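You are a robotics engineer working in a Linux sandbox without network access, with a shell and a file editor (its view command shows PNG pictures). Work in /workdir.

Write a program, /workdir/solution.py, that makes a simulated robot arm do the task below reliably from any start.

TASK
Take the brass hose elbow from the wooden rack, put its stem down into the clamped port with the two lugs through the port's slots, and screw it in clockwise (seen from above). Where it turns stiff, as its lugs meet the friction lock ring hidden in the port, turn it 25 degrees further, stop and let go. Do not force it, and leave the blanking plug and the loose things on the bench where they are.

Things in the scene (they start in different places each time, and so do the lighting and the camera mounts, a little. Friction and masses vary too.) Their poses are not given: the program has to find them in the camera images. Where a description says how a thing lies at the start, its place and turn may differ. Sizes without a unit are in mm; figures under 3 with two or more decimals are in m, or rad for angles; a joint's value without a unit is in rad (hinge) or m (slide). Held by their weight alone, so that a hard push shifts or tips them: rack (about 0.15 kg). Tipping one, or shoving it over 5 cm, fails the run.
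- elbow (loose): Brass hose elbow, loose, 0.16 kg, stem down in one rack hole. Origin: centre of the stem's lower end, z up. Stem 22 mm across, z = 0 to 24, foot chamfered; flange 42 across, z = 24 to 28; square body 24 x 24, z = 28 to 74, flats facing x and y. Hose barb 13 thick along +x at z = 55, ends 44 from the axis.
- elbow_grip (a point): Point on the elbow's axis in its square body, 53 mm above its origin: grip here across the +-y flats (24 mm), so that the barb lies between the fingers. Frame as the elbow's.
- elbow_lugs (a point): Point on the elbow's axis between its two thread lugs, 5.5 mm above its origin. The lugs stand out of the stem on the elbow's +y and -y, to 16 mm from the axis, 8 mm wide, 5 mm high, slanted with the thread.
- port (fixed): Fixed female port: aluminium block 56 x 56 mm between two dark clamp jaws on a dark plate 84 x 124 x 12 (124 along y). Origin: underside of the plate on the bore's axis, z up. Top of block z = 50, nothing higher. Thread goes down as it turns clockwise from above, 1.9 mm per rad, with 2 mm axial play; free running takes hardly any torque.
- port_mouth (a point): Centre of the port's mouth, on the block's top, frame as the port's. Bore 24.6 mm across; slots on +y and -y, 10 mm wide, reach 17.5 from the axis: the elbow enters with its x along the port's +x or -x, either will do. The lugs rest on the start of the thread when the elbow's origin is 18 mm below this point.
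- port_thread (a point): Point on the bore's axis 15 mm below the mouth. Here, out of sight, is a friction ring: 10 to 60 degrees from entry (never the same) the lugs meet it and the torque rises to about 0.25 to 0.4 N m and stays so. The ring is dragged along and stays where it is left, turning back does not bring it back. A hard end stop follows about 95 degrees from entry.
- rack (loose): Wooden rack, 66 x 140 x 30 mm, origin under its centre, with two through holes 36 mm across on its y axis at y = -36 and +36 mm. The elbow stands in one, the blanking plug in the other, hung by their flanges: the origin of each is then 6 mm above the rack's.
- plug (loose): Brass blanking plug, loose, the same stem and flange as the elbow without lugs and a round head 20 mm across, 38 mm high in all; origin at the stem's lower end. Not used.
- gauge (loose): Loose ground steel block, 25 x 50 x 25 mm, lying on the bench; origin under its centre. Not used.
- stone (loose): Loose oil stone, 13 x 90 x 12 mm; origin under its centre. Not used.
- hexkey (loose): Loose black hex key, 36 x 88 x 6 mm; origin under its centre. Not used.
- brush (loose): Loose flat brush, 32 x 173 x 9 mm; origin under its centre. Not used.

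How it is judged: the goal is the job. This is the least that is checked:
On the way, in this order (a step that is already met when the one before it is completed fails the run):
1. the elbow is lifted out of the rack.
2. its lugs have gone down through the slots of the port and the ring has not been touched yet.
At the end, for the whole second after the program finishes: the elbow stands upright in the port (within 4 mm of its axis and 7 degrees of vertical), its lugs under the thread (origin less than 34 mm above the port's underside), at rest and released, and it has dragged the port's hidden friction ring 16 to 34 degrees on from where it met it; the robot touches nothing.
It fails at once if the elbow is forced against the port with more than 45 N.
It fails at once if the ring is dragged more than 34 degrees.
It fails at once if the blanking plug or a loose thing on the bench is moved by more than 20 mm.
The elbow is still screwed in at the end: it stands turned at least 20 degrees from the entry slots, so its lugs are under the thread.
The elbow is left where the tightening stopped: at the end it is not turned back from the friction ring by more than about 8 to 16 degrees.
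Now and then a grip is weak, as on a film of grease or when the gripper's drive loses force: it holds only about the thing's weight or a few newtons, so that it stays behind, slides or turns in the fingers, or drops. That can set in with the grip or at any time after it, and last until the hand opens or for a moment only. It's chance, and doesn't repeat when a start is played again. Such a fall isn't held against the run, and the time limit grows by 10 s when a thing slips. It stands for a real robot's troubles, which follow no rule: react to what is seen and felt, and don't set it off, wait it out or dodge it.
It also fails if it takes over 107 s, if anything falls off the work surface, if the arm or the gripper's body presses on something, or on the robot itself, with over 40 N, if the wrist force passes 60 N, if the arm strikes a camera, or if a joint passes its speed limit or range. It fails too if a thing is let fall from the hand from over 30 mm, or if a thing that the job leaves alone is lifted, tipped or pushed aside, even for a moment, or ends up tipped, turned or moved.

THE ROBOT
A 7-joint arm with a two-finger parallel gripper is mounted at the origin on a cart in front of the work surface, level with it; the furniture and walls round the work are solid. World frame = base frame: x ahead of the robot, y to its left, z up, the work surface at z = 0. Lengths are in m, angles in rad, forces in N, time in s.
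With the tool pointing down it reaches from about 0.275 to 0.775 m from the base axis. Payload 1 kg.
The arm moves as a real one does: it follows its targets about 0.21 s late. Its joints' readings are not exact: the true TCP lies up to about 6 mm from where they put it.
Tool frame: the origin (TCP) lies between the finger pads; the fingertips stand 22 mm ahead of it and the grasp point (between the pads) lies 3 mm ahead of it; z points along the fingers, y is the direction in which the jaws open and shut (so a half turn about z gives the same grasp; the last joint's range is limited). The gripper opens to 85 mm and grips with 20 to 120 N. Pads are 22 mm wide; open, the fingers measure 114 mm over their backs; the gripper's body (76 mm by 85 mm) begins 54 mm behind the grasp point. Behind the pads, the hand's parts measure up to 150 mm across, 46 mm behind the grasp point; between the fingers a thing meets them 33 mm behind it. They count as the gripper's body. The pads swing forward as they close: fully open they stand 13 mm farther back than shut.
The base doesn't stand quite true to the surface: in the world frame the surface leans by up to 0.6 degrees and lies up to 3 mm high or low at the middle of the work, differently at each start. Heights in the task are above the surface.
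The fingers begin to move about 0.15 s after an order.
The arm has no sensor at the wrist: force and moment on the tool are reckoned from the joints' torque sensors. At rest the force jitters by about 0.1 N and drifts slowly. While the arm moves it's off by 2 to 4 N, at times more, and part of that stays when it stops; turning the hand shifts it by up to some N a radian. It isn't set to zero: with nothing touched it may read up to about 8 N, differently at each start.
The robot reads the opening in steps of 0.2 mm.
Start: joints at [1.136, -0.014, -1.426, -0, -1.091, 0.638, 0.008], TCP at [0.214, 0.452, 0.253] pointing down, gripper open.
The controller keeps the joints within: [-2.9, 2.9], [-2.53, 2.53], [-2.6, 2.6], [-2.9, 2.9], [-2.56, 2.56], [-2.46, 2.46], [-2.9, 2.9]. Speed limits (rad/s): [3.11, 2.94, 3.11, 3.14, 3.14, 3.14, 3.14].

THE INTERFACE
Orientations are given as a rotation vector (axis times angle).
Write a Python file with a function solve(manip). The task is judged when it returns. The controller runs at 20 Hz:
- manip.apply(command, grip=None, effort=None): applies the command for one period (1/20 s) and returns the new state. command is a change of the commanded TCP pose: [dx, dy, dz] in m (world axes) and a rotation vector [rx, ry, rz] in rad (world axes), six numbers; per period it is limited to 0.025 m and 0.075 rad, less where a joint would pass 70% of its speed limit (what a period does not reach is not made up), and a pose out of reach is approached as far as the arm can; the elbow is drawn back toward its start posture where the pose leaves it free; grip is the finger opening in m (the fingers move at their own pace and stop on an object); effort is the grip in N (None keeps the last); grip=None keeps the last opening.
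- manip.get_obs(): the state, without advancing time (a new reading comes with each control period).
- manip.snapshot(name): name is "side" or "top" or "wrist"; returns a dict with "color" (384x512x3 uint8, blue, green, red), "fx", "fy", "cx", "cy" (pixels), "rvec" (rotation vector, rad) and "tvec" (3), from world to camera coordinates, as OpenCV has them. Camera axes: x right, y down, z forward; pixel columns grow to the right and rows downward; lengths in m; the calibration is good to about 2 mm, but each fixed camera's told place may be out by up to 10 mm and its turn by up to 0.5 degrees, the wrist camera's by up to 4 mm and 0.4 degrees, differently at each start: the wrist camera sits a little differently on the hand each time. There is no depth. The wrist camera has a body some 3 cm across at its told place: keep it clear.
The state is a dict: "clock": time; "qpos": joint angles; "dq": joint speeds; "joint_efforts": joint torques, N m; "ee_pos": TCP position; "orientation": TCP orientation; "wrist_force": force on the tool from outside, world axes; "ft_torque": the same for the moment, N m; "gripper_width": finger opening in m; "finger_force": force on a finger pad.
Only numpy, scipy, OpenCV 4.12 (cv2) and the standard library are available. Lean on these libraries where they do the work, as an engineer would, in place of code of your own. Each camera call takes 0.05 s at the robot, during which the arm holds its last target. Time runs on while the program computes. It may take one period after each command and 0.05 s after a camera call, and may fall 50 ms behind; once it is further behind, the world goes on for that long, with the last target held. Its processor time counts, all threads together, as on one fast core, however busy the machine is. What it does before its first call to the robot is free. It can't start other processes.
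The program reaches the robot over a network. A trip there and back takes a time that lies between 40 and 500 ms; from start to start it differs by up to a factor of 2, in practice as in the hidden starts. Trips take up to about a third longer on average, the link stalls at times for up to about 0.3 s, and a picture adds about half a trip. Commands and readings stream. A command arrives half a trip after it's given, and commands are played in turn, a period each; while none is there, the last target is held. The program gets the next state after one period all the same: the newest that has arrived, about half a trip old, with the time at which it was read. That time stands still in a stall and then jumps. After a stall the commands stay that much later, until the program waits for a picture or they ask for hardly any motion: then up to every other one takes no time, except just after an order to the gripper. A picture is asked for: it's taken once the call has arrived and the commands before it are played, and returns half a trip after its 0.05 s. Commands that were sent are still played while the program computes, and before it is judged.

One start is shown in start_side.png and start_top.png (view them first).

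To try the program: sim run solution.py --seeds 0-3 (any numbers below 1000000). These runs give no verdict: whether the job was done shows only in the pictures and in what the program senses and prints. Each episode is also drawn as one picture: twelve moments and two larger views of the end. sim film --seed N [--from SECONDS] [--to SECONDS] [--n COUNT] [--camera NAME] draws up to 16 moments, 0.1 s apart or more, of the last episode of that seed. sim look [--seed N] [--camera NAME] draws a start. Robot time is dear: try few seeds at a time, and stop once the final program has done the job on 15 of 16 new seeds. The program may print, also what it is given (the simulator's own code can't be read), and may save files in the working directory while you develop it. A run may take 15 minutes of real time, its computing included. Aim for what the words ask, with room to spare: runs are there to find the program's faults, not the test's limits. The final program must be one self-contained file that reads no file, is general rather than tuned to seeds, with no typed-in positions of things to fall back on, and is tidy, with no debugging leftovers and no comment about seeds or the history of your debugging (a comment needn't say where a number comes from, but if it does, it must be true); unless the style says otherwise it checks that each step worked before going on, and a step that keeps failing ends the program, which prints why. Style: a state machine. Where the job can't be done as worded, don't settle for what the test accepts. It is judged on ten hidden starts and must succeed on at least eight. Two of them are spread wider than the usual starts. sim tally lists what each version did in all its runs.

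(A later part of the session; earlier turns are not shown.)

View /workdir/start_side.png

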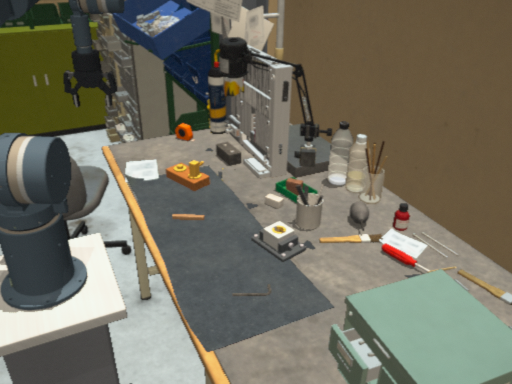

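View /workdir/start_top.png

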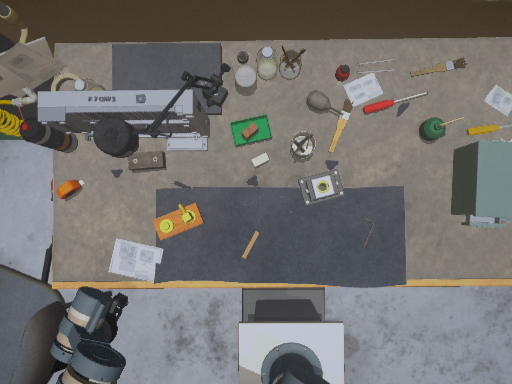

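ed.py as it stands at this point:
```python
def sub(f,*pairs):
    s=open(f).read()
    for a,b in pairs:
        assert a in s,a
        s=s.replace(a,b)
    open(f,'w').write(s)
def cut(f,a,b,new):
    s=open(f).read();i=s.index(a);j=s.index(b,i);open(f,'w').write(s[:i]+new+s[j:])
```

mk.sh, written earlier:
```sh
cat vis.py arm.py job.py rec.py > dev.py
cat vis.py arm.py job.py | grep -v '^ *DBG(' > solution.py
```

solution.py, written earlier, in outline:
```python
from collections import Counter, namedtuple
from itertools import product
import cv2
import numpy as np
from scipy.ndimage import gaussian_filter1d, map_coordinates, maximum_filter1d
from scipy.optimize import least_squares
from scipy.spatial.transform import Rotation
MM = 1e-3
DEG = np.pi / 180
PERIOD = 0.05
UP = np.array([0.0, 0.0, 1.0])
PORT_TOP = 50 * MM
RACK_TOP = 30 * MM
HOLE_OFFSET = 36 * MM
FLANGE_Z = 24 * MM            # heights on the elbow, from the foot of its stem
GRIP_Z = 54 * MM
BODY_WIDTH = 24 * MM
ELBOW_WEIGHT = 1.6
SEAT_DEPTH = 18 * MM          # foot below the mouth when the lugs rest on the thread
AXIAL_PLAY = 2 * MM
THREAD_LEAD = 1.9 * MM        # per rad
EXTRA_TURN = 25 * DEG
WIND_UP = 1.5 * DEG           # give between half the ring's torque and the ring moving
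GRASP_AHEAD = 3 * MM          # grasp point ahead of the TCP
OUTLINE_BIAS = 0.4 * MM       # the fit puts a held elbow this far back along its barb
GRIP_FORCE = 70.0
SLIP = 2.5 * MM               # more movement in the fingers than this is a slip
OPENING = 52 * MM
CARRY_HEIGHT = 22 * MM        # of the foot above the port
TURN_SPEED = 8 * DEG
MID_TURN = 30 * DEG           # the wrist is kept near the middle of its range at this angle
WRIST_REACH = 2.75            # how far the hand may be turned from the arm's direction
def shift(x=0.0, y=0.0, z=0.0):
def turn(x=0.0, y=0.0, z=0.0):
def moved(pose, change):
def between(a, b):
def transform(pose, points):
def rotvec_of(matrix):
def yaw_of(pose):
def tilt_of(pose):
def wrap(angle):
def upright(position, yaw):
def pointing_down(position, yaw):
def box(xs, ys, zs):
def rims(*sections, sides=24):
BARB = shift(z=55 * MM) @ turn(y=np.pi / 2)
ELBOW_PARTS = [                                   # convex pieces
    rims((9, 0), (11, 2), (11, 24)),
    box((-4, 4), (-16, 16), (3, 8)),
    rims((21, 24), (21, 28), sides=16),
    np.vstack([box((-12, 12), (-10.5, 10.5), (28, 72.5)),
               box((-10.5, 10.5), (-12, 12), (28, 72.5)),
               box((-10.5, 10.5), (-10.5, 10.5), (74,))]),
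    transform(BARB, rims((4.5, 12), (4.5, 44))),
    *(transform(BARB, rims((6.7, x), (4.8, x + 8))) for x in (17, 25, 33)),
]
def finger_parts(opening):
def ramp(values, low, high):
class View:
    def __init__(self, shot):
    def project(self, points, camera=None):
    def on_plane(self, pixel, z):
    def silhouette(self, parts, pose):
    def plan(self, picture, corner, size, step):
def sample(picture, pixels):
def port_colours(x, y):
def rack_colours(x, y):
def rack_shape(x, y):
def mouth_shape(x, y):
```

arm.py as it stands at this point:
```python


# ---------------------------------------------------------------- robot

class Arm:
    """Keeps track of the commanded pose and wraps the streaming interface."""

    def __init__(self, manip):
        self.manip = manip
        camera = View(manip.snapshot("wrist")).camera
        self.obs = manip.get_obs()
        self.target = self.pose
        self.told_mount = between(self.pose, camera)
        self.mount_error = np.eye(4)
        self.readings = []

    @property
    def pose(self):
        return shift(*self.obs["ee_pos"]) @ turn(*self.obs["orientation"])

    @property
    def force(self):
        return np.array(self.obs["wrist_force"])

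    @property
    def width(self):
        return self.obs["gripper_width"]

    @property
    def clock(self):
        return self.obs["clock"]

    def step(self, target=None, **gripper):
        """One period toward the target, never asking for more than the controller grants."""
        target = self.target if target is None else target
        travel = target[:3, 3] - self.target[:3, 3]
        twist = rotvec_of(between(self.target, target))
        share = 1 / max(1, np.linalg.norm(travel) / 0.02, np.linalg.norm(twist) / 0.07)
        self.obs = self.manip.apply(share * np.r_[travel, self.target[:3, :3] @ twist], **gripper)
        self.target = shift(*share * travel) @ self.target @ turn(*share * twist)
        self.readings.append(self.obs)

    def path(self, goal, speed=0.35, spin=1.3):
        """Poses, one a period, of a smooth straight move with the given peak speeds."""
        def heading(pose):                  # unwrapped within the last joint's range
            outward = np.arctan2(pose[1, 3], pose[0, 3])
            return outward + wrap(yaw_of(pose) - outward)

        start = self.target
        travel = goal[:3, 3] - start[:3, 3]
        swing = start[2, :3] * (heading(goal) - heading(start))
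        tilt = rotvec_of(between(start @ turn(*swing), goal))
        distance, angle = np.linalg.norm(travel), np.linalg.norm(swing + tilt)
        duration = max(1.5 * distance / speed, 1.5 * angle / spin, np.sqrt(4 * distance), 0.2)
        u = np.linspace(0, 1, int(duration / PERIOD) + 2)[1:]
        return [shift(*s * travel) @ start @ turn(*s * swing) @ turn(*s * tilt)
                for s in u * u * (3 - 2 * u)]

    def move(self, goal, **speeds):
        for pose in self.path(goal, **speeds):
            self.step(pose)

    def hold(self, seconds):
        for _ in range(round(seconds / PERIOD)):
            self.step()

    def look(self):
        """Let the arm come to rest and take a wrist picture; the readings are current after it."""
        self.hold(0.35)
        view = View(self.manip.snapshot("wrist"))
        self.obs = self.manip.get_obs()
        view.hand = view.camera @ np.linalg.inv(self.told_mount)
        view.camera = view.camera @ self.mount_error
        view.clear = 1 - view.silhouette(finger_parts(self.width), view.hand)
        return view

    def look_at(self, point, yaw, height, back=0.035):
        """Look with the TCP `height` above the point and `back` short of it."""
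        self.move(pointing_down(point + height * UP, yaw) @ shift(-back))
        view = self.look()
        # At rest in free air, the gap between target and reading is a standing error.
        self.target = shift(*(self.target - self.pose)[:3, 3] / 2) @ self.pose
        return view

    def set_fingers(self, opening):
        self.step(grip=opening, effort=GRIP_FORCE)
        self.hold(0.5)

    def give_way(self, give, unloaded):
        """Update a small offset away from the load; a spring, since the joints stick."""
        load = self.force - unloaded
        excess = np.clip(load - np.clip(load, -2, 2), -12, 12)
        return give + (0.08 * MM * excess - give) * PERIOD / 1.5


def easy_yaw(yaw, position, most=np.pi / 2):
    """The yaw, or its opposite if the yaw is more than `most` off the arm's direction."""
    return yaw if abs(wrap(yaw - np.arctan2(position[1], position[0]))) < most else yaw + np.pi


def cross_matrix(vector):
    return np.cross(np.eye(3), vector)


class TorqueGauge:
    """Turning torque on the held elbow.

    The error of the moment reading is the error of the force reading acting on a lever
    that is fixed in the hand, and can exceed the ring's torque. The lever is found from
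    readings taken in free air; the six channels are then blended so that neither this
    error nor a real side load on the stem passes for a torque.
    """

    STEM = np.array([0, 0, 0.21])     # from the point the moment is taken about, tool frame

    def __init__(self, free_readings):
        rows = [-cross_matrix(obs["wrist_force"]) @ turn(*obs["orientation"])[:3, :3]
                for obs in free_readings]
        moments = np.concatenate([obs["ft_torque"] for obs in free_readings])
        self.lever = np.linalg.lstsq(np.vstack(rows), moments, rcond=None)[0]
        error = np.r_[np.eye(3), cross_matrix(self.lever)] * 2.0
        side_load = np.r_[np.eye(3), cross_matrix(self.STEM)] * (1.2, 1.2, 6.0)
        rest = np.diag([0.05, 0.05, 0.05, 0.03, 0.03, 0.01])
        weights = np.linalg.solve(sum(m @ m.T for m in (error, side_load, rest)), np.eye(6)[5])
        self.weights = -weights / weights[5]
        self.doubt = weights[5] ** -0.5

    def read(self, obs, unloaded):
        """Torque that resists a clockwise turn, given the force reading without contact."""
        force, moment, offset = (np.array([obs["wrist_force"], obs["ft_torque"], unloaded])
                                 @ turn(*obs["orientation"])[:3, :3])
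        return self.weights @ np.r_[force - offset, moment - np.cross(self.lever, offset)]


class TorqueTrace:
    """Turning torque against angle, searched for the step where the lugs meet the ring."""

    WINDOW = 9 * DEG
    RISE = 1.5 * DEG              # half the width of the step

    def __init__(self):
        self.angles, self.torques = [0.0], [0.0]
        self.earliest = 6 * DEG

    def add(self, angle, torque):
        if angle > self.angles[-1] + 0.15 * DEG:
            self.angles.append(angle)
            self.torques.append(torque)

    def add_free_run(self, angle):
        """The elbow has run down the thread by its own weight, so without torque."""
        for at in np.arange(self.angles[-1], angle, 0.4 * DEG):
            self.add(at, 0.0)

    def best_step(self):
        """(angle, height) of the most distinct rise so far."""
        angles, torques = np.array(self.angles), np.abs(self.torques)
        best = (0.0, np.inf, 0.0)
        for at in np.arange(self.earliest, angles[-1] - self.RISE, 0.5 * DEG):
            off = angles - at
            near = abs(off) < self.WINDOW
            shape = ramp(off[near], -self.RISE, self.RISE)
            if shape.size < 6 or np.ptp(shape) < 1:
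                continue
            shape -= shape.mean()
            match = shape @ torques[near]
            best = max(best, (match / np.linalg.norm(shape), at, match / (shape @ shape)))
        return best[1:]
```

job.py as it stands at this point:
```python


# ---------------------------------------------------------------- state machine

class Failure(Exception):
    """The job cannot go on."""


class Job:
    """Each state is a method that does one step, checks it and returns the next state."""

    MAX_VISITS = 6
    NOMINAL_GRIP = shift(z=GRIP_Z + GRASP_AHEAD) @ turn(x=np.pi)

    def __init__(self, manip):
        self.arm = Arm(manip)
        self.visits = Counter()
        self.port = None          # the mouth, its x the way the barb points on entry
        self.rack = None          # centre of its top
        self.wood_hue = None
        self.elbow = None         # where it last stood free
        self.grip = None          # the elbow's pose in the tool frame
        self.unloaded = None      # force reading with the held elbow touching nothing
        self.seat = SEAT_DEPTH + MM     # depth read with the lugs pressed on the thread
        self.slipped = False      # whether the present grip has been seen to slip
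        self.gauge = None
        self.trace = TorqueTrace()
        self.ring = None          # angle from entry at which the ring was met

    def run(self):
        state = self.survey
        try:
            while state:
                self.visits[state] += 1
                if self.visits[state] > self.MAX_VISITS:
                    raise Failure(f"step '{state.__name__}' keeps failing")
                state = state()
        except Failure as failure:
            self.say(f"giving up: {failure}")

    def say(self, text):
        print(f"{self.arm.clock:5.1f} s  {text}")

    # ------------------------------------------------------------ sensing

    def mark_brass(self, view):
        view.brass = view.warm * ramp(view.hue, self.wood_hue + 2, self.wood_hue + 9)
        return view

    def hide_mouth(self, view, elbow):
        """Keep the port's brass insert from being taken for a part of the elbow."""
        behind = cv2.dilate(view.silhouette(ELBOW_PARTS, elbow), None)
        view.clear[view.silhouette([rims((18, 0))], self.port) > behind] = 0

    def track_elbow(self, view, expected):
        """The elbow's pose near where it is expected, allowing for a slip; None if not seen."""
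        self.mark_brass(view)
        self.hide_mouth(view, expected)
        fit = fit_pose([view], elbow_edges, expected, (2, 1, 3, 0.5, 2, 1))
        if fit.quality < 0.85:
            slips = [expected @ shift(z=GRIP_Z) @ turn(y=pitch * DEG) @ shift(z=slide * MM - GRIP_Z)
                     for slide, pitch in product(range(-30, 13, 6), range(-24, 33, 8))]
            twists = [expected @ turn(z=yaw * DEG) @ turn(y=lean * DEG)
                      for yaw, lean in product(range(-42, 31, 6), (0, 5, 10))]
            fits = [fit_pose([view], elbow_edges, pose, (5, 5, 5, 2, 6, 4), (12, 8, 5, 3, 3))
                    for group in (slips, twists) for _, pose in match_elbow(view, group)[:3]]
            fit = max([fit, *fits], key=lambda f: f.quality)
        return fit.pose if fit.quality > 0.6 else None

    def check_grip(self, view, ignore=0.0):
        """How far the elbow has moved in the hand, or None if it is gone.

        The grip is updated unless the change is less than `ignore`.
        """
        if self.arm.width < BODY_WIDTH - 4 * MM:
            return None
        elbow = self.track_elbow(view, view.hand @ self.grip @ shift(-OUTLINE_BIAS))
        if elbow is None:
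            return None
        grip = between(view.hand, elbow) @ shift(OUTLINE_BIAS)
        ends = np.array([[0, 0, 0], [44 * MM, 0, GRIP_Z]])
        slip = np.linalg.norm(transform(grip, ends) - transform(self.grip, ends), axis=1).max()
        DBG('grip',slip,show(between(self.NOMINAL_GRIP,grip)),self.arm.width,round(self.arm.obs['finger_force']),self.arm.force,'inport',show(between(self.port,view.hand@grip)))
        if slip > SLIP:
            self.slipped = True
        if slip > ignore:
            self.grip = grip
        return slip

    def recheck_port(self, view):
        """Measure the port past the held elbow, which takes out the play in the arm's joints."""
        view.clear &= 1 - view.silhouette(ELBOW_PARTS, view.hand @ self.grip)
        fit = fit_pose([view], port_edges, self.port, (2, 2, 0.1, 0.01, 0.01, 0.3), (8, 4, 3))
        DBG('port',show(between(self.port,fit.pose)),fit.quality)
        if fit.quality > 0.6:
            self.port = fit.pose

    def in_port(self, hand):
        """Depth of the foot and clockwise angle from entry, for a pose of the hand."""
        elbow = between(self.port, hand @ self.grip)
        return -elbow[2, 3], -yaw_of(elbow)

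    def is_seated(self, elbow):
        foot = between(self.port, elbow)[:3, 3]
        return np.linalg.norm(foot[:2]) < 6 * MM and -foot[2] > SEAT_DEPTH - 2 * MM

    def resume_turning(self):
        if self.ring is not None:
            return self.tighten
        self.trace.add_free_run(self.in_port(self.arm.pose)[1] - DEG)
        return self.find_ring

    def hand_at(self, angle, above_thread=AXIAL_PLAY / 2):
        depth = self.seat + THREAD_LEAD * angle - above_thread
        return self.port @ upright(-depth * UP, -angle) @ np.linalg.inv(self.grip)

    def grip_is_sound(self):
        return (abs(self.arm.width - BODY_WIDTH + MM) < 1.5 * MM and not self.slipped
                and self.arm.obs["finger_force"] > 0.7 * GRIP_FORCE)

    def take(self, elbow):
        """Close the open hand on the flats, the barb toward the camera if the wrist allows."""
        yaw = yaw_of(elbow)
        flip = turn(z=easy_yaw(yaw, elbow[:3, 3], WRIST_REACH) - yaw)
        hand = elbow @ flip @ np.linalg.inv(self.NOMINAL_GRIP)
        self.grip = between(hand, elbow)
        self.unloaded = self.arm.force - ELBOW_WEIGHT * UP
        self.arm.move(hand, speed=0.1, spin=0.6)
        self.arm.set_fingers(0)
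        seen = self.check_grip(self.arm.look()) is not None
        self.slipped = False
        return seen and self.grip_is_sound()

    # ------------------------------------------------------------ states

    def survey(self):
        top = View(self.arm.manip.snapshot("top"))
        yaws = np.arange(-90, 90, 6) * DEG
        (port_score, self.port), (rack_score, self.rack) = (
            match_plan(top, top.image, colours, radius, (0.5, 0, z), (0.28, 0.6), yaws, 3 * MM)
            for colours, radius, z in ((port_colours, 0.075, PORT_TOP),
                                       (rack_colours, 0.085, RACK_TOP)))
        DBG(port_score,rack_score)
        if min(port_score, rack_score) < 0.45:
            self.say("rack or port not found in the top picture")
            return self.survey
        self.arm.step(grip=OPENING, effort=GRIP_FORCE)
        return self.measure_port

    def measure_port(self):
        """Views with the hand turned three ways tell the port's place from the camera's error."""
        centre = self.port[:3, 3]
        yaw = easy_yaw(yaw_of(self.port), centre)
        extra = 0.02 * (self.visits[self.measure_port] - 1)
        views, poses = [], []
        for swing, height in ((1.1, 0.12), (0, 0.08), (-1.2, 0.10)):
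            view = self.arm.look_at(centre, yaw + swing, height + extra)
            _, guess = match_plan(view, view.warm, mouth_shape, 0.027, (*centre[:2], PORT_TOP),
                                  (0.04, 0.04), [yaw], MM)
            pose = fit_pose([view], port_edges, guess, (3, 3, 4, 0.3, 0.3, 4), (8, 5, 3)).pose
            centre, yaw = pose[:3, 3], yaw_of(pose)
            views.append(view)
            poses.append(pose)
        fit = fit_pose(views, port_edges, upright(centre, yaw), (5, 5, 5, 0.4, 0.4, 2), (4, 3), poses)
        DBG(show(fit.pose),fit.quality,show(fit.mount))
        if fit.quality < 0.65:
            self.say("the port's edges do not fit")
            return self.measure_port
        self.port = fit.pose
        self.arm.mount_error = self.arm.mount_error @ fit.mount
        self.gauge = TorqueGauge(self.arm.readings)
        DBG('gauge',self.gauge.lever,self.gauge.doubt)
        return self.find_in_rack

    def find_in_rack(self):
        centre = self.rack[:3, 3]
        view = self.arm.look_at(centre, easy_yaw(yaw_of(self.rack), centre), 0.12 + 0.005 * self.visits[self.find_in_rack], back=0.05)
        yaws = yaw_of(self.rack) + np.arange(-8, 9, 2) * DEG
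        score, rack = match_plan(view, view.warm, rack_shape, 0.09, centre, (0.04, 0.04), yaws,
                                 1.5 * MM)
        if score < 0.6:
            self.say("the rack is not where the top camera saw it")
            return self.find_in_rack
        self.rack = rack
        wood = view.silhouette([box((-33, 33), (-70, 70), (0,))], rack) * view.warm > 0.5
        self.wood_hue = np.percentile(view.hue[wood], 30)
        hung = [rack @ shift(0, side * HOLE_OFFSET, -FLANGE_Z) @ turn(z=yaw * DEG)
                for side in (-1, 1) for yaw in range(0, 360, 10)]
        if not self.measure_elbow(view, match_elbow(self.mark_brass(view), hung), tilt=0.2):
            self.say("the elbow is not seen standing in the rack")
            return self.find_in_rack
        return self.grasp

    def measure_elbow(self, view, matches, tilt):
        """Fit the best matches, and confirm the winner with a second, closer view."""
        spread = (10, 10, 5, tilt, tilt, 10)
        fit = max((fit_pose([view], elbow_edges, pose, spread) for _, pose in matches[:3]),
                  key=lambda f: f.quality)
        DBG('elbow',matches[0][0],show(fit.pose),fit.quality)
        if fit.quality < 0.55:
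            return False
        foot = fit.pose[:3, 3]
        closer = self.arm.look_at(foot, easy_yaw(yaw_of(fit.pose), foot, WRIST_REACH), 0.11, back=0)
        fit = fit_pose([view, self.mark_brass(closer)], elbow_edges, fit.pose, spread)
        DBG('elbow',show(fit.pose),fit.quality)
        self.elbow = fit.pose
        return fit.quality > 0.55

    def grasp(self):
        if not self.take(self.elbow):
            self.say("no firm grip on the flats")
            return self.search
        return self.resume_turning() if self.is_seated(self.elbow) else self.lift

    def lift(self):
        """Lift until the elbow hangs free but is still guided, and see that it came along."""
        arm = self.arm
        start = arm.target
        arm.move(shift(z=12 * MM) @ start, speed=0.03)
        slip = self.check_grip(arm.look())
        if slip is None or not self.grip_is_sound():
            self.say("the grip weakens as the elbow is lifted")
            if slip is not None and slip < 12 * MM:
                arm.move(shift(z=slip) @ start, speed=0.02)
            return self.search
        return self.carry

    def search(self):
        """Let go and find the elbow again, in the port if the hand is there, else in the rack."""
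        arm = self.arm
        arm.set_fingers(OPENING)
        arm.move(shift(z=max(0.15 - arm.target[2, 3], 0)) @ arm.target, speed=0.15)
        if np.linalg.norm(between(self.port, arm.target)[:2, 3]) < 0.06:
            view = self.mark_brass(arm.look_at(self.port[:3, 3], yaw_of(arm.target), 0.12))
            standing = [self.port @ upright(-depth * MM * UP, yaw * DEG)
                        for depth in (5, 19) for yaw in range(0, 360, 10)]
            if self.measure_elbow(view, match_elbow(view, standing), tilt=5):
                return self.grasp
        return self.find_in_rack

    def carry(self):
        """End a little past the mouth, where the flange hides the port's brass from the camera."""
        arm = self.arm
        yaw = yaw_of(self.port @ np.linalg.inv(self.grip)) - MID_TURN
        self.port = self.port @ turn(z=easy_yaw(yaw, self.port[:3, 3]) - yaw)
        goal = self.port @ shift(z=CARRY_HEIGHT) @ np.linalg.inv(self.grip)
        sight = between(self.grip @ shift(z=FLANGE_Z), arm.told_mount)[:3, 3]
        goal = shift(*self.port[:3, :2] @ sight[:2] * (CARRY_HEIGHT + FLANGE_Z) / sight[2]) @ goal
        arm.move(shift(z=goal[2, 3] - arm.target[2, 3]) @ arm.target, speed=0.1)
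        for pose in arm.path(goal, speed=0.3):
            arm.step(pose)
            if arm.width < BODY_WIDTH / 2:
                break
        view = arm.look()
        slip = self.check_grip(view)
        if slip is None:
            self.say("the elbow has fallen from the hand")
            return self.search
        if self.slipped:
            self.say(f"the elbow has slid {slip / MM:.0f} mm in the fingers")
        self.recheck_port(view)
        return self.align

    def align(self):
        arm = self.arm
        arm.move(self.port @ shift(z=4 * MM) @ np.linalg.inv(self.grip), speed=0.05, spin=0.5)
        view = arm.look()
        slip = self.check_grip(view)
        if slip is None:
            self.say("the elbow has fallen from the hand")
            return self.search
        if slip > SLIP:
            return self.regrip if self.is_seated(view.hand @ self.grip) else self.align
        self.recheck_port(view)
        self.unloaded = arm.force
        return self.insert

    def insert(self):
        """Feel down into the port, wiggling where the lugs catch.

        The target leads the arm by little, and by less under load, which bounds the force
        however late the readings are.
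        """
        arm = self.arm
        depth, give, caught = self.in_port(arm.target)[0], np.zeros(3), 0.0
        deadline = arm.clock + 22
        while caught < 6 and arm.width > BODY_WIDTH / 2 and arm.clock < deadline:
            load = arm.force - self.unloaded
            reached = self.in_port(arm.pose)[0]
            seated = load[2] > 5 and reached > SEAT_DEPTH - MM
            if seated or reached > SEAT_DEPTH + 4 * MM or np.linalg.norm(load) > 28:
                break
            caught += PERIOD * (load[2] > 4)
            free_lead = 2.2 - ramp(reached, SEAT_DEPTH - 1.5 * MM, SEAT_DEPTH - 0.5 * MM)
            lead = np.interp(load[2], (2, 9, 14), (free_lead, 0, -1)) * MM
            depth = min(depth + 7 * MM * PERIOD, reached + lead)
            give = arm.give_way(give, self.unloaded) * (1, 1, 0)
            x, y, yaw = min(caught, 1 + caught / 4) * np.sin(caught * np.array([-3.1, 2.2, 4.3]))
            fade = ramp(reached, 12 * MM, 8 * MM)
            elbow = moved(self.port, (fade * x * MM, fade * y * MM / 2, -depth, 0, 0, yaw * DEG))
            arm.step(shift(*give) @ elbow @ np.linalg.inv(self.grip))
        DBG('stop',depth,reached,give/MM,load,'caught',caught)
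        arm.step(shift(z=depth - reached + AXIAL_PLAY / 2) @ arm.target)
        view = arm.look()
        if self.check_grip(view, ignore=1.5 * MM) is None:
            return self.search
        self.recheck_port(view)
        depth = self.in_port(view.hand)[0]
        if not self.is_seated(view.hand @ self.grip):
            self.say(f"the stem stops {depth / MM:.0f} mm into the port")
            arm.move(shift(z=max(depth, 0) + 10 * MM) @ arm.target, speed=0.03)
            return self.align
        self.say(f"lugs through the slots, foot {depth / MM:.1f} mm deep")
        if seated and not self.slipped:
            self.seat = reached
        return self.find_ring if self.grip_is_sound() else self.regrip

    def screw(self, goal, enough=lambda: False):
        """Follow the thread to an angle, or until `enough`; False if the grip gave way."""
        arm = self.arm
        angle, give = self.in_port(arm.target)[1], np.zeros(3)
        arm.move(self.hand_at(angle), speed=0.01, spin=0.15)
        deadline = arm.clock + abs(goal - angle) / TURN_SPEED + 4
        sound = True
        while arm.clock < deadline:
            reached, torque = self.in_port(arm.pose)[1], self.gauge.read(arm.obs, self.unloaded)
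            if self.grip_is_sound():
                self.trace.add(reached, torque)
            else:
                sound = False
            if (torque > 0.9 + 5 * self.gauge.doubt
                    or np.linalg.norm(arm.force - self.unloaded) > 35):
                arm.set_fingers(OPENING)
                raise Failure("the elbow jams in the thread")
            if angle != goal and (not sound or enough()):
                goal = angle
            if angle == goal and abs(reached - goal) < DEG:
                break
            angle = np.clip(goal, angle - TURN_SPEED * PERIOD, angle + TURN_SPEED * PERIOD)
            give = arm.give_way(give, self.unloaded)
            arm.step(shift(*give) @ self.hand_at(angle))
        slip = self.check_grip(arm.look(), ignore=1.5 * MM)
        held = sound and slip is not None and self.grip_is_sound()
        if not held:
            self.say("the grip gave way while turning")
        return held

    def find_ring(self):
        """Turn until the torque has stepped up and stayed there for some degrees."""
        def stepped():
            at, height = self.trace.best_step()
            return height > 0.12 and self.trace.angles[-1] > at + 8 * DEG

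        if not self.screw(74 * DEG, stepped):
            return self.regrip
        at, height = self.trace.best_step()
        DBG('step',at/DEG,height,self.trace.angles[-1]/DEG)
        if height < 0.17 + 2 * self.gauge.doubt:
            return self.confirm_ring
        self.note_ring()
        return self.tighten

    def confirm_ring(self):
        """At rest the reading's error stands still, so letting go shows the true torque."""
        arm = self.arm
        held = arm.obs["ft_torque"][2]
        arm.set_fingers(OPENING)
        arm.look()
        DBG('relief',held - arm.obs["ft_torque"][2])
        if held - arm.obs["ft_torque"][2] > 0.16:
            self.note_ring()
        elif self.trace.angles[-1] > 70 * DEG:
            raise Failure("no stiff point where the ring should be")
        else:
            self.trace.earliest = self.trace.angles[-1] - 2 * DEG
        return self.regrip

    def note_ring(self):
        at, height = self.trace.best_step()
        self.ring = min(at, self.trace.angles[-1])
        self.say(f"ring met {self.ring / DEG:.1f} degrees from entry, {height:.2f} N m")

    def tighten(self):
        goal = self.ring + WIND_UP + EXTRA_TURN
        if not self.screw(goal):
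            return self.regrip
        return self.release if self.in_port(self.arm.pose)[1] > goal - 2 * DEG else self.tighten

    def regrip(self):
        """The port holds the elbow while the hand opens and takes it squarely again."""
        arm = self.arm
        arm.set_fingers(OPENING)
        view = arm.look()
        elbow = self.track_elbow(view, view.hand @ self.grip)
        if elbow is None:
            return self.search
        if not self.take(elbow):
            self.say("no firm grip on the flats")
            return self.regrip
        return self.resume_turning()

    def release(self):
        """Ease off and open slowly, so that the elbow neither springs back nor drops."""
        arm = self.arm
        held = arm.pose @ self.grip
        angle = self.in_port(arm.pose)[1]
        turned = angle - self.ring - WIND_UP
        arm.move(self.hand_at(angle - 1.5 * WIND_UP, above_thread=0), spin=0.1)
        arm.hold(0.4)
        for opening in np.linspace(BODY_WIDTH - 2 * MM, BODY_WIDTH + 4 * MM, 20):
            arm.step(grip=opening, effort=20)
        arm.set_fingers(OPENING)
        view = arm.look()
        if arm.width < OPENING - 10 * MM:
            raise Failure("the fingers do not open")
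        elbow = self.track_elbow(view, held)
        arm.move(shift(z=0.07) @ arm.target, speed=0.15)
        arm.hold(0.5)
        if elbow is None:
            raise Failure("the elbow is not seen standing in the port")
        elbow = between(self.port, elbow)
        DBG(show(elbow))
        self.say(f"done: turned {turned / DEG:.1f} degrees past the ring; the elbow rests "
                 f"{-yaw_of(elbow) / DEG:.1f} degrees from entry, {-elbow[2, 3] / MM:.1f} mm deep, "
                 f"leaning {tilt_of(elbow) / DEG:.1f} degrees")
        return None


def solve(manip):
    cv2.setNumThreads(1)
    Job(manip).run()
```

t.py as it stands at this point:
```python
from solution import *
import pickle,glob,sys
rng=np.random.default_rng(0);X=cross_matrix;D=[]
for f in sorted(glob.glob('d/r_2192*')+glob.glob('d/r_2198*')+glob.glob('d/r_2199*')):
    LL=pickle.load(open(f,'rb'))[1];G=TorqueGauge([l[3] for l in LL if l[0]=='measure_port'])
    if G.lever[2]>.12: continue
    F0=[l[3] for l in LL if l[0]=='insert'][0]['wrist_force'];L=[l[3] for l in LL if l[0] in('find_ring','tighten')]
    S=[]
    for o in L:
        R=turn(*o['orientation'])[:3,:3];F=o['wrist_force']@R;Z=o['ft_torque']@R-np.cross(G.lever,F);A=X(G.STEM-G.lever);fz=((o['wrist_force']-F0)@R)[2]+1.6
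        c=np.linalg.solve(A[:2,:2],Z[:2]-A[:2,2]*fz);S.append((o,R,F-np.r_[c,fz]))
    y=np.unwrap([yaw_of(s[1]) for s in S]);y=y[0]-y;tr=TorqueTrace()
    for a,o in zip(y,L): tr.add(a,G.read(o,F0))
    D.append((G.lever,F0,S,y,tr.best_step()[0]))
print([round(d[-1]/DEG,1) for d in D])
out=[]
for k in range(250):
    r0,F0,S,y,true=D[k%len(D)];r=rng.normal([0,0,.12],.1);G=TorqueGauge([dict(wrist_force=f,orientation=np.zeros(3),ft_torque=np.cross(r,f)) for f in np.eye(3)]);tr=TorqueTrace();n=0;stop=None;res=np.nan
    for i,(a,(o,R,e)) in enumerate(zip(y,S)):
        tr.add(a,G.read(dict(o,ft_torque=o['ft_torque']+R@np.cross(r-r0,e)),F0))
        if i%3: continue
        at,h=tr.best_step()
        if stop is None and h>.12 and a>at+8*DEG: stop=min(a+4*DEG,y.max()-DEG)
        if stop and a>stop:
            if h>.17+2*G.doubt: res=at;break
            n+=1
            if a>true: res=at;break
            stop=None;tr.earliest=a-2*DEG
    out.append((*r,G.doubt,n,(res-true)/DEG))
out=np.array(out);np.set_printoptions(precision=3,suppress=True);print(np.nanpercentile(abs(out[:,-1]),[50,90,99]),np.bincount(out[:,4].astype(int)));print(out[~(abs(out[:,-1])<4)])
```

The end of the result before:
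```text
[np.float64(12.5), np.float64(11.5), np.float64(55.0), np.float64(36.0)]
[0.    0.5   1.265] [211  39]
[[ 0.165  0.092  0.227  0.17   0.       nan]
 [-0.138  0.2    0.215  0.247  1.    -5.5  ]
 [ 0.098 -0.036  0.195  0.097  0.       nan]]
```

```bash
cd /workdir; sh mk.sh; cat dev.py inj.py > faults.py; sim run faults.py --seeds 2-2 | grep -v -e '^ *port \['  | cut -c1-170 | tail -28; sim run dev.py --seeds 11-18 > o.txt; grep -v -e '^ *port \[' -e '  grip 0.00[01]' -e '   > ' -e drawn -e printed o.txt | cut -c1-150
```

```text
           grip 0.0009 [ 0.27  0.23 -0.29 -0.14  0.4  -0.17] 0.0237 34 [-2.33 -0.26 -0.95] inport [-51.75 348.71 -46.12  -0.23  -0.02 -52.41]
     16.6 s  no firm grip on the flats
       > search 16.6
       > find_in_rack 18.1
           elbow 0.7821 [549.65 143.29   2.69  -0.13   0.12 -71.01] 0.9652
           elbow [550.15 143.56   3.95  -0.1    0.27 -71.  ] 0.9444
       > grasp 21.3
           grip 0.0007 [-0.19  0.22 -0.26 -0.03  0.47 -0.  ] 0.0233 70 [-4.06 -1.94  5.55] inport [-51.74 348.77 -46.39  -0.08  -0.07 -52.37]
       > lift 23.6
           grip 0.0001 [-0.22  0.24 -0.31  0.03  0.47  0.08] 0.0233 69 [-1.62 -1.93 -6.48] inport [-52.46 348.85 -36.07  -0.09  -0.03 -52.27]
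       > carry 25.1
           grip 0.0008 [-0.77  0.25 -0.7  -0.01  0.96 -0.  ] 0.0233 69 [-0.22 -1.99 -6.41] inport [16.44  3.98 22.67 -0.17  0.45 -0.76]
       > align 28.6
       ** injected align 0.03
           grip 0.0337 [ -3.83   1.28 -24.47  -0.17   9.57 -15.32] 0.03 0 [-2.05 -2.55 -3.83] inport [ -1.89   0.8  -19.75   0.07   8.56 -15.38]
       > regrip 30.3
           grip 0.0019 [ 0.41  0.42  1.79  0.03  0.07 -0.12] 0.0233 71 [-2.79 -0.38  1.26] inport [ -2.25   0.64 -18.72   0.3   10.61 -17.32]
       > find_ring 34.5
           grip 0.0001 [ 0.41  0.42  1.67  0.02 -0.02 -0.05] 0.0233 70 [-3.6  -0.3  -3.17] inport [  0.22  -0.09 -19.64  -0.01  -0.14 -40.05]
           step 27.0 0.3426 39.04
     40.7 s  ring met 27.0 degrees from entry, 0.34 N m
       > tighten 40.7
           grip 0.0002 [ 0.43  0.41  1.95 -0.    0.13 -0.1 ] 0.0233 70 [-1.41 -0.58 -2.44] inport [  0.1   -0.14 -19.99  -0.05   0.04 -53.57]
       > release 44.1
           [ -0.75  -0.08 -21.56  -0.19   3.1  -49.95]
     48.8 s  done: turned 25.1 degrees past the ring; the elbow rests 49.9 degrees from entry, 21.6 mm deep, leaning 3.1 degrees
seed 2 drawn, picture: /workdir/pics/film_25_2.png
1 run
seed 11: ran (48.73 s, 0.92 s of it while the program computed)
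  peaks (forces smoothed over 0.04 s; joint_speed as a share of its limit): {'wrist_N': 12.66, 'joint_speed': 0.41}
    d/r_220745_2620.pkl
           0.8838 0.7273
           [ 426.12 -163.8    46.      0.21    0.19  -21.48] 1.0 [-0.64 -1.91 -0.56  0.1  -0.23 -0.1 ]
           gauge [ 0.05 -0.02 -0.02] 0.0125
           elbow 0.8255 [562.28 331.19  -0.98  -0.09   0.06 -22.23] 0.9907
           elbow [562.25 331.35  -2.22  -0.31   0.1  -22.47] 0.9956
           stop 0.0204 0.0197 [0. 0. 0.] [-0.21  1.59  7.14] caught 0.05
     32.1 s  lugs through the slots, foot 19.7 mm deep
           step 28.5 0.3484 40.4635
     38.9 s  ring met 28.5 degrees from entry, 0.35 N m
           [ -0.82   0.99 -21.87  -0.16   4.72 -50.8 ]
     47.1 s  done: turned 25.0 degrees past the ring; the elbow rests 50.8 degrees from entry, 21.9 mm deep, leaning 4.7 degrees
seed 12: ran (50.82 s, 1.59 s of it while the program computed)
  peaks (forces smoothed over 0.04 s; joint_speed as a share of its limit): {'wrist_N': 11.34, 'joint_speed': 0.39}
    d/r_220745_2604.pkl
           0.8666 0.8579
           [551.04  37.2   53.11   0.01   0.09 -14.65] 0.9975 [ 0.25  1.62  0.42 -0.05  0.12  0.03]
           gauge [ 0.06 -0.18 -0.22] 0.0169
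           elbow 0.7758 [537.39 264.93   6.38   0.07   0.01  -8.46] 0.9835
           elbow [537.4  265.     6.27  -0.08   0.1   -8.88] 0.983
           grip 0.0102 [-0.11 -0.19 -9.8  -0.1   0.68 -0.19] 0.0237 19 [ 1.69  5.16 -2.44] inport [-71.14 216.84 -45.8   -0.18   0.77   5.56]
     16.6 s  the grip weakens as the elbow is lifted
           elbow 0.6819 [536.33 265.29   5.71   0.12   0.03  -8.3 ] 0.9573
           elbow [536.38 265.35   5.96   0.04   0.1   -8.77] 0.9741
           stop 0.0206 0.0195 [-0.  0.  0.] [-2.05 -1.05  5.84] caught 0.0
     36.2 s  lugs through the slots, foot 19.5 mm deep
           step 14.0 0.3685 25.1038
     41.0 s  ring met 14.0 degrees from entry, 0.37 N m
           [ -1.08   0.76 -20.99  -0.06   4.89 -36.47]
     49.2 s  done: turned 25.0 degrees past the ring; the elbow rests 36.5 degrees from entry, 21.0 mm deep, leaning 4.9 degrees
seed 13: ran (57.03 s, 1.4 s of it while the program computed)
  peaks (forces smoothed over 0.04 s; joint_speed as a share of its limit): {'wrist_N': 16.19, 'joint_speed': 0.39}
    d/r_220745_1838.pkl
           0.8814 0.9159
           [ 547.56 -137.28   50.45    0.21    0.65  -10.87] 0.995 [-1.93  0.64  0.15 -0.1  -0.08 -0.01]
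           gauge [-0.15 -0.    0.01] 0.025
           elbow 0.9262 [465.42 295.14   5.25  -0.03   0.11  10.55] 0.9817
           elbow [465.56 295.49   6.76   0.06   0.34  10.75] 0.9867
     17.0 s  no firm grip on the flats
           elbow 0.9318 [465.81 295.3    5.79   0.01   0.16  10.58] 1.0
           elbow [465.78 295.57   7.     0.06   0.42  10.73] 0.9781
           stop 0.0203 0.0194 [-0.  0.  0.] [-1.87  1.68  7.79] caught 0.0
     37.7 s  lugs through the slots, foot 19.4 mm deep
           step 47.5 0.3468 59.4798
     47.1 s  ring met 47.5 degrees from entry, 0.35 N m
           [ -0.37   1.31 -21.48  -0.23   5.56 -69.59]
     55.4 s  done: turned 25.0 degrees past the ring; the elbow rests 69.6 degrees from entry, 21.5 mm deep, leaning 5.6 degrees
seed 14: ran (51.02 s, 0.93 s of it while the program computed)
  peaks (forces smoothed over 0.04 s; joint_speed as a share of its limit): {'wrist_N': 9.47, 'joint_speed': 0.4}
    d/r_220745_2241.pkl
           0.772 0.8377
           [ 588.44 -152.83   50.43    0.28    0.07   16.61] 0.9849 [-0.89 -0.89 -0.24 -0.01  0.07  0.02]
           gauge [-0.03 -0.09 -0.04] 0.0159
           elbow 0.9005 [553.58 201.86   4.71  -0.03   0.06 -17.26] 0.9909
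           elbow [553.56 201.78   4.3   -0.04   0.06 -17.26] 0.9868
           stop 0.0195 0.0187 [-0.  0.  0.] [-2.8   0.12  6.95] caught 0.0
     32.0 s  lugs through the slots, foot 18.7 mm deep
           step 44.0 0.3636 56.556
     40.9 s  ring met 44.0 degrees from entry, 0.36 N m
           [ -0.69   1.18 -21.59   0.02   4.6  -66.12]
     49.3 s  done: turned 25.1 degrees past the ring; the elbow rests 66.1 degrees from entry, 21.6 mm deep, leaning 4.6 degrees
seed 15: ran (51.96 s, 1.12 s of it while the program computed)
  peaks (forces smoothed over 0.04 s; joint_speed as a share of its limit): {'wrist_N': 11.44, 'joint_speed': 0.4}
    d/r_220803_0060.pkl
           0.8773 0.9372
           [458.98 -68.48  47.5    0.49   0.6  -20.85] 1.0 [3.26 1.58 0.62 0.23 0.16 0.01]
           gauge [ 0.12 -0.08 -0.12] 0.0173
           elbow 0.8426 [425.88 220.45   2.1    0.02   0.18   5.05] 0.9908
           elbow [425.73 220.68   3.54   0.21   0.4    5.5 ] 0.9435
           stop 0.0204 0.0193 [0. 0. 0.] [-0.17  0.51  5.01] caught 0.0
     32.3 s  lugs through the slots, foot 19.4 mm deep
           step 48.5 0.3623 62.34
     42.2 s  ring met 48.5 degrees from entry, 0.36 N m
           [ -0.68   0.71 -21.82  -0.13   3.21 -71.28]
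     50.2 s  done: turned 25.1 degrees past the ring; the elbow rests 71.3 degrees from entry, 21.8 mm deep, leaning 3.2 degrees
seed 16: ran (65.53 s, 1.51 s of it while the program computed)
  peaks (forces smoothed over 0.04 s; joint_speed as a share of its limit): {'wrist_N': 13.33, 'joint_speed': 0.4}
    d/r_220808_2345.pkl
           0.7441 0.9404
           [ 581.82 -155.85   54.63    0.02    0.49   -6.88] 0.9904 [ 0.64 -1.29 -0.34  0.05 -0.04 -0.03]
           gauge [-0.1   0.11  0.21] 0.1456
           elbow 0.9384 [415.33 227.62   8.33  -0.07   0.12  43.84] 0.9828
           elbow [415.31 227.41   7.91   0.09   0.37  44.2 ] 0.9785
           grip 0.0 [ 0.09  0.28  0.25  0.08  0.45 -0.13] 0.0233 69 [1.3  0.32 0.63] inport [-211.16  361.07  -37.43   -0.14    0.56   50.93]
           stop 0.0198 0.019 [0. 0. 0.] [ 0.2  -0.13  5.05] caught 0.0
     34.3 s  lugs through the slots, foot 19.0 mm deep
           step 26.5 0.1079 73.1106
           relief 0.3155
     46.9 s  ring met 26.5 degrees from entry, 0.11 N m
     50.8 s  no firm grip on the flats
           [ -1.01   2.01 -20.78   0.22   8.28 -54.46]
     63.8 s  done: turned 25.0 degrees past the ring; the elbow rests 54.5 degrees from entry, 20.8 mm deep, leaning 8.3 degrees
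seed 17: ran (49.78 s, 0.92 s of it while the program computed)
  peaks (forces smoothed over 0.04 s; joint_speed as a share of its limit): {'wrist_N': 11.81, 'joint_speed': 0.4}
    d/r_220815_3812.pkl
           0.9324 0.6712
           [470.25 -61.92  52.26   0.66   0.35  -6.14] 1.0 [ 0.64  2.65  0.72 -0.08 -0.07 -0.02]
           gauge [-0.05  0.18 -0.19] 0.0176
           elbow 0.8654 [421.35 382.95   9.52   0.14   0.11  26.26] 0.916
           elbow [421.18 383.     9.65   0.31   0.27  26.39] 0.9454
           stop 0.0206 0.0197 [0. 0. 0.] [1.16 0.3  5.37] caught 0.0
     30.0 s  lugs through the slots, foot 19.7 mm deep
           step 56.5 0.3671 67.5601
     40.2 s  ring met 56.5 degrees from entry, 0.37 N m
           [ -0.47   0.46 -22.63  -0.17   2.66 -79.32]
     48.1 s  done: turned 25.0 degrees past the ring; the elbow rests 79.3 degrees from entry, 22.6 mm deep, leaning 2.7 degrees
seed 18: ran (50.9 s, 0.93 s of it while the program computed)
  peaks (forces smoothed over 0.04 s; joint_speed as a share of its limit): {'wrist_N': 11.72, 'joint_speed': 0.4}
    d/r_220822_1821.pkl
           0.9438 0.8706
           [467.27  44.87  52.85   0.25   0.2  -19.17] 0.9925 [-0.63 -1.28 -0.3   0.06  0.01 -0.01]
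           gauge [-0.1  -0.14  0.01] 0.0289
           elbow 0.8741 [523.84 254.78   5.51   0.19   0.05  33.9 ] 0.9541
           elbow [524.07 254.5    8.82   0.25   0.03  33.57] 0.9532
           stop 0.0197 0.0187 [0. 0. 0.] [-1.12  0.39  8.35] caught 0.0
     30.7 s  lugs through the slots, foot 18.8 mm deep
           step 56.5 0.3417 68.7516
     41.1 s  ring met 56.5 degrees from entry, 0.34 N m
           [ -0.65   0.67 -21.97  -0.02   1.48 -79.23]
     49.3 s  done: turned 25.0 degrees past the ring; the elbow rests 79.2 degrees from entry, 22.0 mm deep, leaning 1.5 degrees
8 run
```

```bash
cd /workdir; cp t.py synth.py; cat > t.py <<'E'
from solution import *
import pickle,glob
P=[]
for f in ['d/r_220808_2345.pkl','d/r_219874_1045.pkl','d/r_219354_0162.pkl','d/r_220745_2604.pkl','d/r_220822_1821.pkl']:
    LL=pickle.load(open(f,'rb'))[1];G=TorqueGauge([l[3] for l in LL if l[0]=='measure_port']);F0=[l[3] for l in LL if l[0]=='insert'][0]['wrist_force']
    L=[l[3] for l in LL if l[0]=='find_ring'];g=lambda k:np.array([o[k] for o in L]);R=Rotation.from_rotvec(g('orientation')).as_matrix();y=np.unwrap([yaw_of(o) for o in R]);xx=(y[0]-y)/DEG*20
    F=np.einsum('nij,ni->nj',R,g('wrist_force'));T=np.einsum('nij,ni->nj',R,g('ft_torque'));Z=T-np.cross(G.lever,F);Z0=T-np.cross(G.lever,F0@R)
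    im=np.full((360,1600,3),255,'u1')
    for k in range(-6,7): cv2.line(im,(0,180-25*k),(1800,180-25*k),(220,)*3 if k else (0,0,0))
    for k in range(9): cv2.line(im,(200*k,0),(200*k,400),(220,)*3)
    def p(v,s,c,w=1): cv2.polylines(im,[np.c_[xx,np.clip(180-v*s,0,359)].astype('i4')],False,c,w)
    p(-Z0[:,2],250,(200,0,0));p(-Z[:,2],250,(0,0,220));p(np.array([G.read(o,F0) for o in L]),250,(0,0,0),2);p(np.hypot(*(Z[:,:2]-Z[len(Z)//4,:2]).T),250,(0,170,0));p(g('finger_force')-g('finger_force').min(),100,(200,0,200));P.append(im)
cv2.imwrite('m.png',np.vstack(P))
E
python3 t.py
```

View /workdir/m.png

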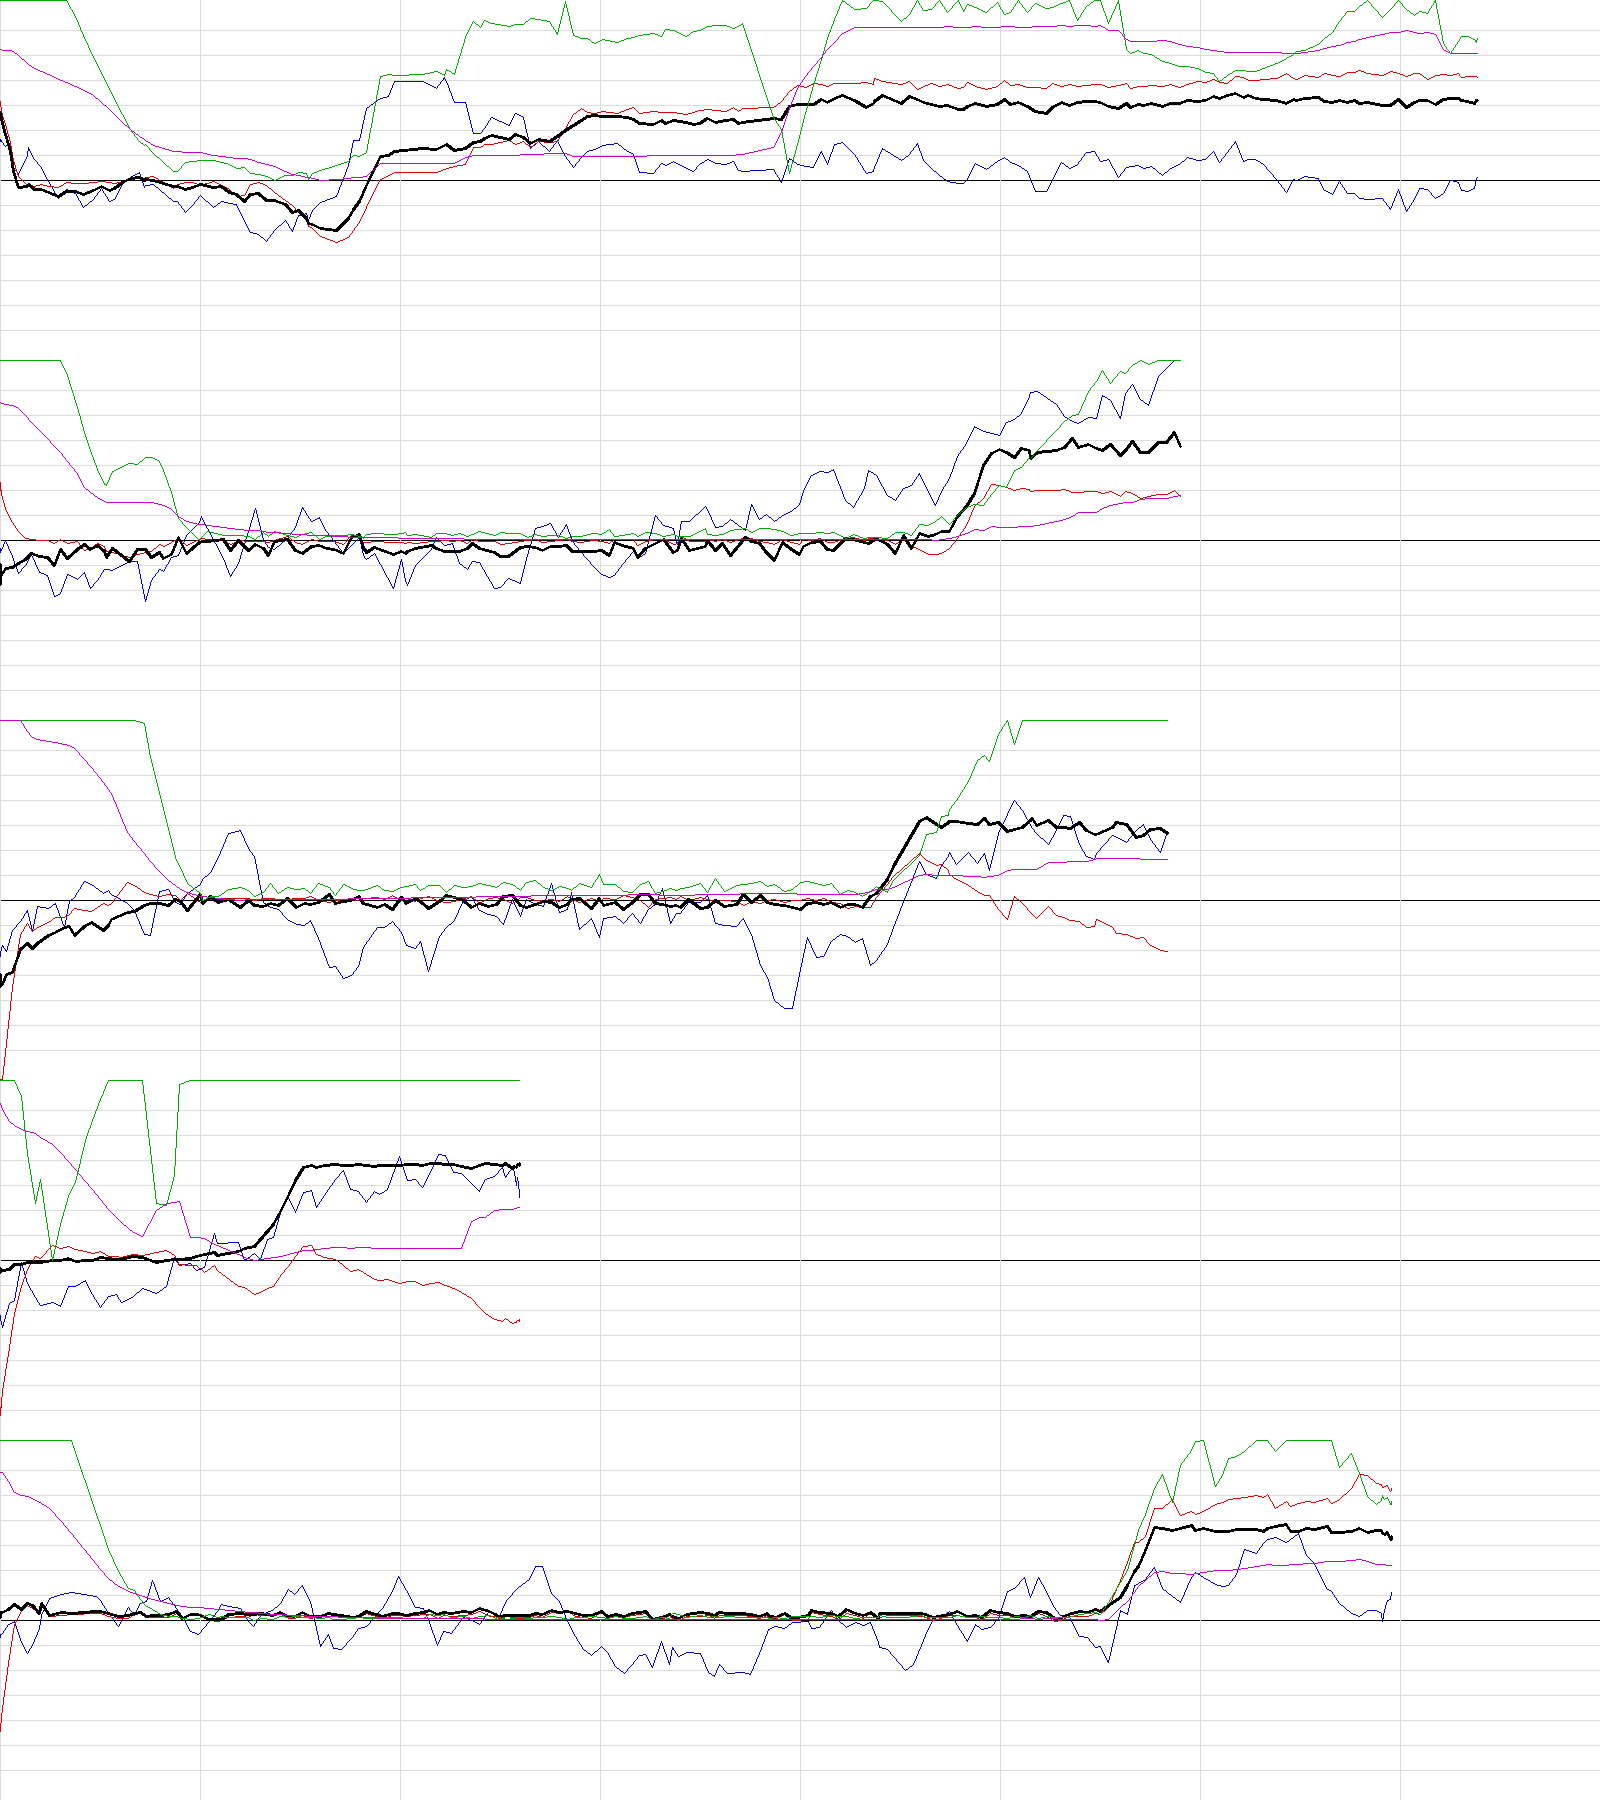

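```bash
cd /workdir; python3 - <<'E'
from ed import *
sub('arm.py',("np.abs(self.torques)","np.array(self.torques)"),("WINDOW = 9","WINDOW = 4"),("RISE = 1.5","RISE = 1.2"),("shape.size < 6 or np.ptp(shape) < 1","shape.size < 4 or np.ptp(shape) < 0.8"),
("    def best_step",'''    def recent(self, span):
        """Torques over the last `span` of angle."""
        return np.array(self.torques)[np.array(self.angles) > self.angles[-1] - span]

    def looks_stiff(self):
        """Whether the torque has stepped up, or shows any load that lasts."""
        at, height = self.best_step()
        stepped = height > 0.13 and self.angles[-1] > at + 5 * DEG
        loaded = (self.angles[-1] > self.earliest + 8 * DEG
                  and np.mean(abs(self.recent(8 * DEG)) > 0.15) > 0.8)
        return stepped or loaded

    def best_step'''))
cut('job.py','        def stepped():','        if not self.screw(74','')
sub('job.py',("74 * DEG, stepped","70 * DEG, self.trace.looks_stiff"),("self.trace.angles[-1] > 70 * DEG","self.trace.angles[-1] > 67 * DEG"),
("        if height < 0.17 + 2 * self.gauge.doubt:","        if height < 0.18 or self.trace.recent(3 * DEG).mean() < 0.17 + 2 * self.gauge.doubt:"),
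("        goal = self.ring + WIND_UP + EXTRA_TURN\n","        goal = max(self.ring + WIND_UP + EXTRA_TURN, self.trace.angles[-1])\n"),
('''        self.say(f"done: turned''','''        if tilt_of(elbow) > 7 * DEG or angle + yaw_of(elbow) > 7 * DEG:
            self.say("the elbow has come off the ring")
            return self.search
        if abs(turned - EXTRA_TURN) > 5 * DEG:
            raise Failure(f"the elbow was turned {turned / DEG:.0f} degrees past the ring")
        self.say(f"done: turned'''))
sub('synth.py',("glob.glob('d/r_2199*')","glob.glob('d/r_2199*')+glob.glob('d/r_220745*')+glob.glob('d/r_2208*')"),("if l[0]=='insert'][0]","if l[0]=='insert'][0]"),("h>.12 and a>at+8*DEG","tr.looks_stiff()"),("h>.17+2*G.doubt","h>.18 and tr.recent(3*DEG).mean()>.17+2*G.doubt"),
("r=rng.normal([0,0,.12],.1)","r=rng.normal([0,0,.21],[.12,.12,.04])"),("range(250)","range(330)"))
E
sh mk.sh; python3 synth.py; python3 - <<'E'
import sys;sys.path.insert(0,'/workdir')
from solution import *
import pickle,glob
for f in sorted(glob.glob('/workdir/d/r_219*')+glob.glob('/workdir/d/r_220[78]*')):
    LL=pickle.load(open(f,'rb'))[1];G=TorqueGauge([l[3] for l in LL if l[0]=='measure_port']);I=[l[3] for l in LL if l[0]=='insert']
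    if not I: continue
    L=[l[3] for l in LL if l[0] in('find_ring','tighten')];y=np.unwrap([yaw_of(turn(*o['orientation'])) for o in L]);tr=TorqueTrace()
    for a,o in zip(y[0]-y,L):
        tr.add(a,G.read(o,I[0]['wrist_force']))
        if tr.looks_stiff():break
    print(f[-16:],np.round([G.doubt,a/DEG,tr.best_step()[0]/DEG,tr.best_step()[1],tr.recent(3*DEG).mean()],2))
E
```

```text
[np.float64(12.5), np.float64(12.0), np.float64(54.5), np.float64(36.5), np.float64(47.5), np.float64(44.0), np.float64(14.0), np.float64(28.5), np.float64(49.0), np.float64(56.5), np.float64(56.5)]
[0.  0.5 1.5] [179 142   4   2   2   1]
[[  0.123  -0.232   0.2     0.26    1.    -30.   ]
 [ -0.036   0.253   0.196   0.241   1.    -44.5  ]
 [ -0.03   -0.468   0.229   0.412   1.     13.   ]]
_219281_2216.pkl [3.000e-02 4.701e+01 4.150e+01 3.200e-01 3.400e-01]
_219354_0162.pkl [ 0.06 50.38 45.    0.32  0.31]
_219355_1002.pkl [ 0.02 17.57 12.5   0.34  0.35]
_219355_1045.pkl [ 0.08 53.89 48.5   0.33  0.34]
_219874_0162.pkl [ 0.06 49.62 44.5   0.34  0.32]
_219874_1002.pkl [ 0.02 17.72 12.5   0.34  0.36]
_219874_1045.pkl [ 0.08 53.21 48.    0.34  0.35]
_219875_0363.pkl [ 0.02 17.36 12.    0.32  0.36]
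_219947_1477.pkl [2.000e-02 5.982e+01 5.450e+01 3.300e-01 3.700e-01]
_219949_1622.pkl [2.000e-02 4.187e+01 3.650e+01 3.400e-01 3.500e-01]
_220745_1838.pkl [3.000e-02 5.262e+01 4.750e+01 3.300e-01 3.600e-01]
_220745_2241.pkl [2.000e-02 4.931e+01 4.400e+01 3.500e-01 3.700e-01]
_220745_2604.pkl [ 0.02 19.39 14.    0.34  0.38]
_220745_2620.pkl [1.000e-02 3.409e+01 2.850e+01 3.400e-01 3.500e-01]
_220803_0060.pkl [2.00e-02 5.43e+01 4.90e+01 3.40e-01 3.70e-01]
_220808_2345.pkl [ 0.15 23.7  18.5   0.3   0.13]
_220815_3812.pkl [2.000e-02 6.171e+01 5.650e+01 3.400e-01 3.800e-01]
_220822_1821.pkl [3.000e-02 6.184e+01 5.650e+01 3.400e-01 3.600e-01]
```

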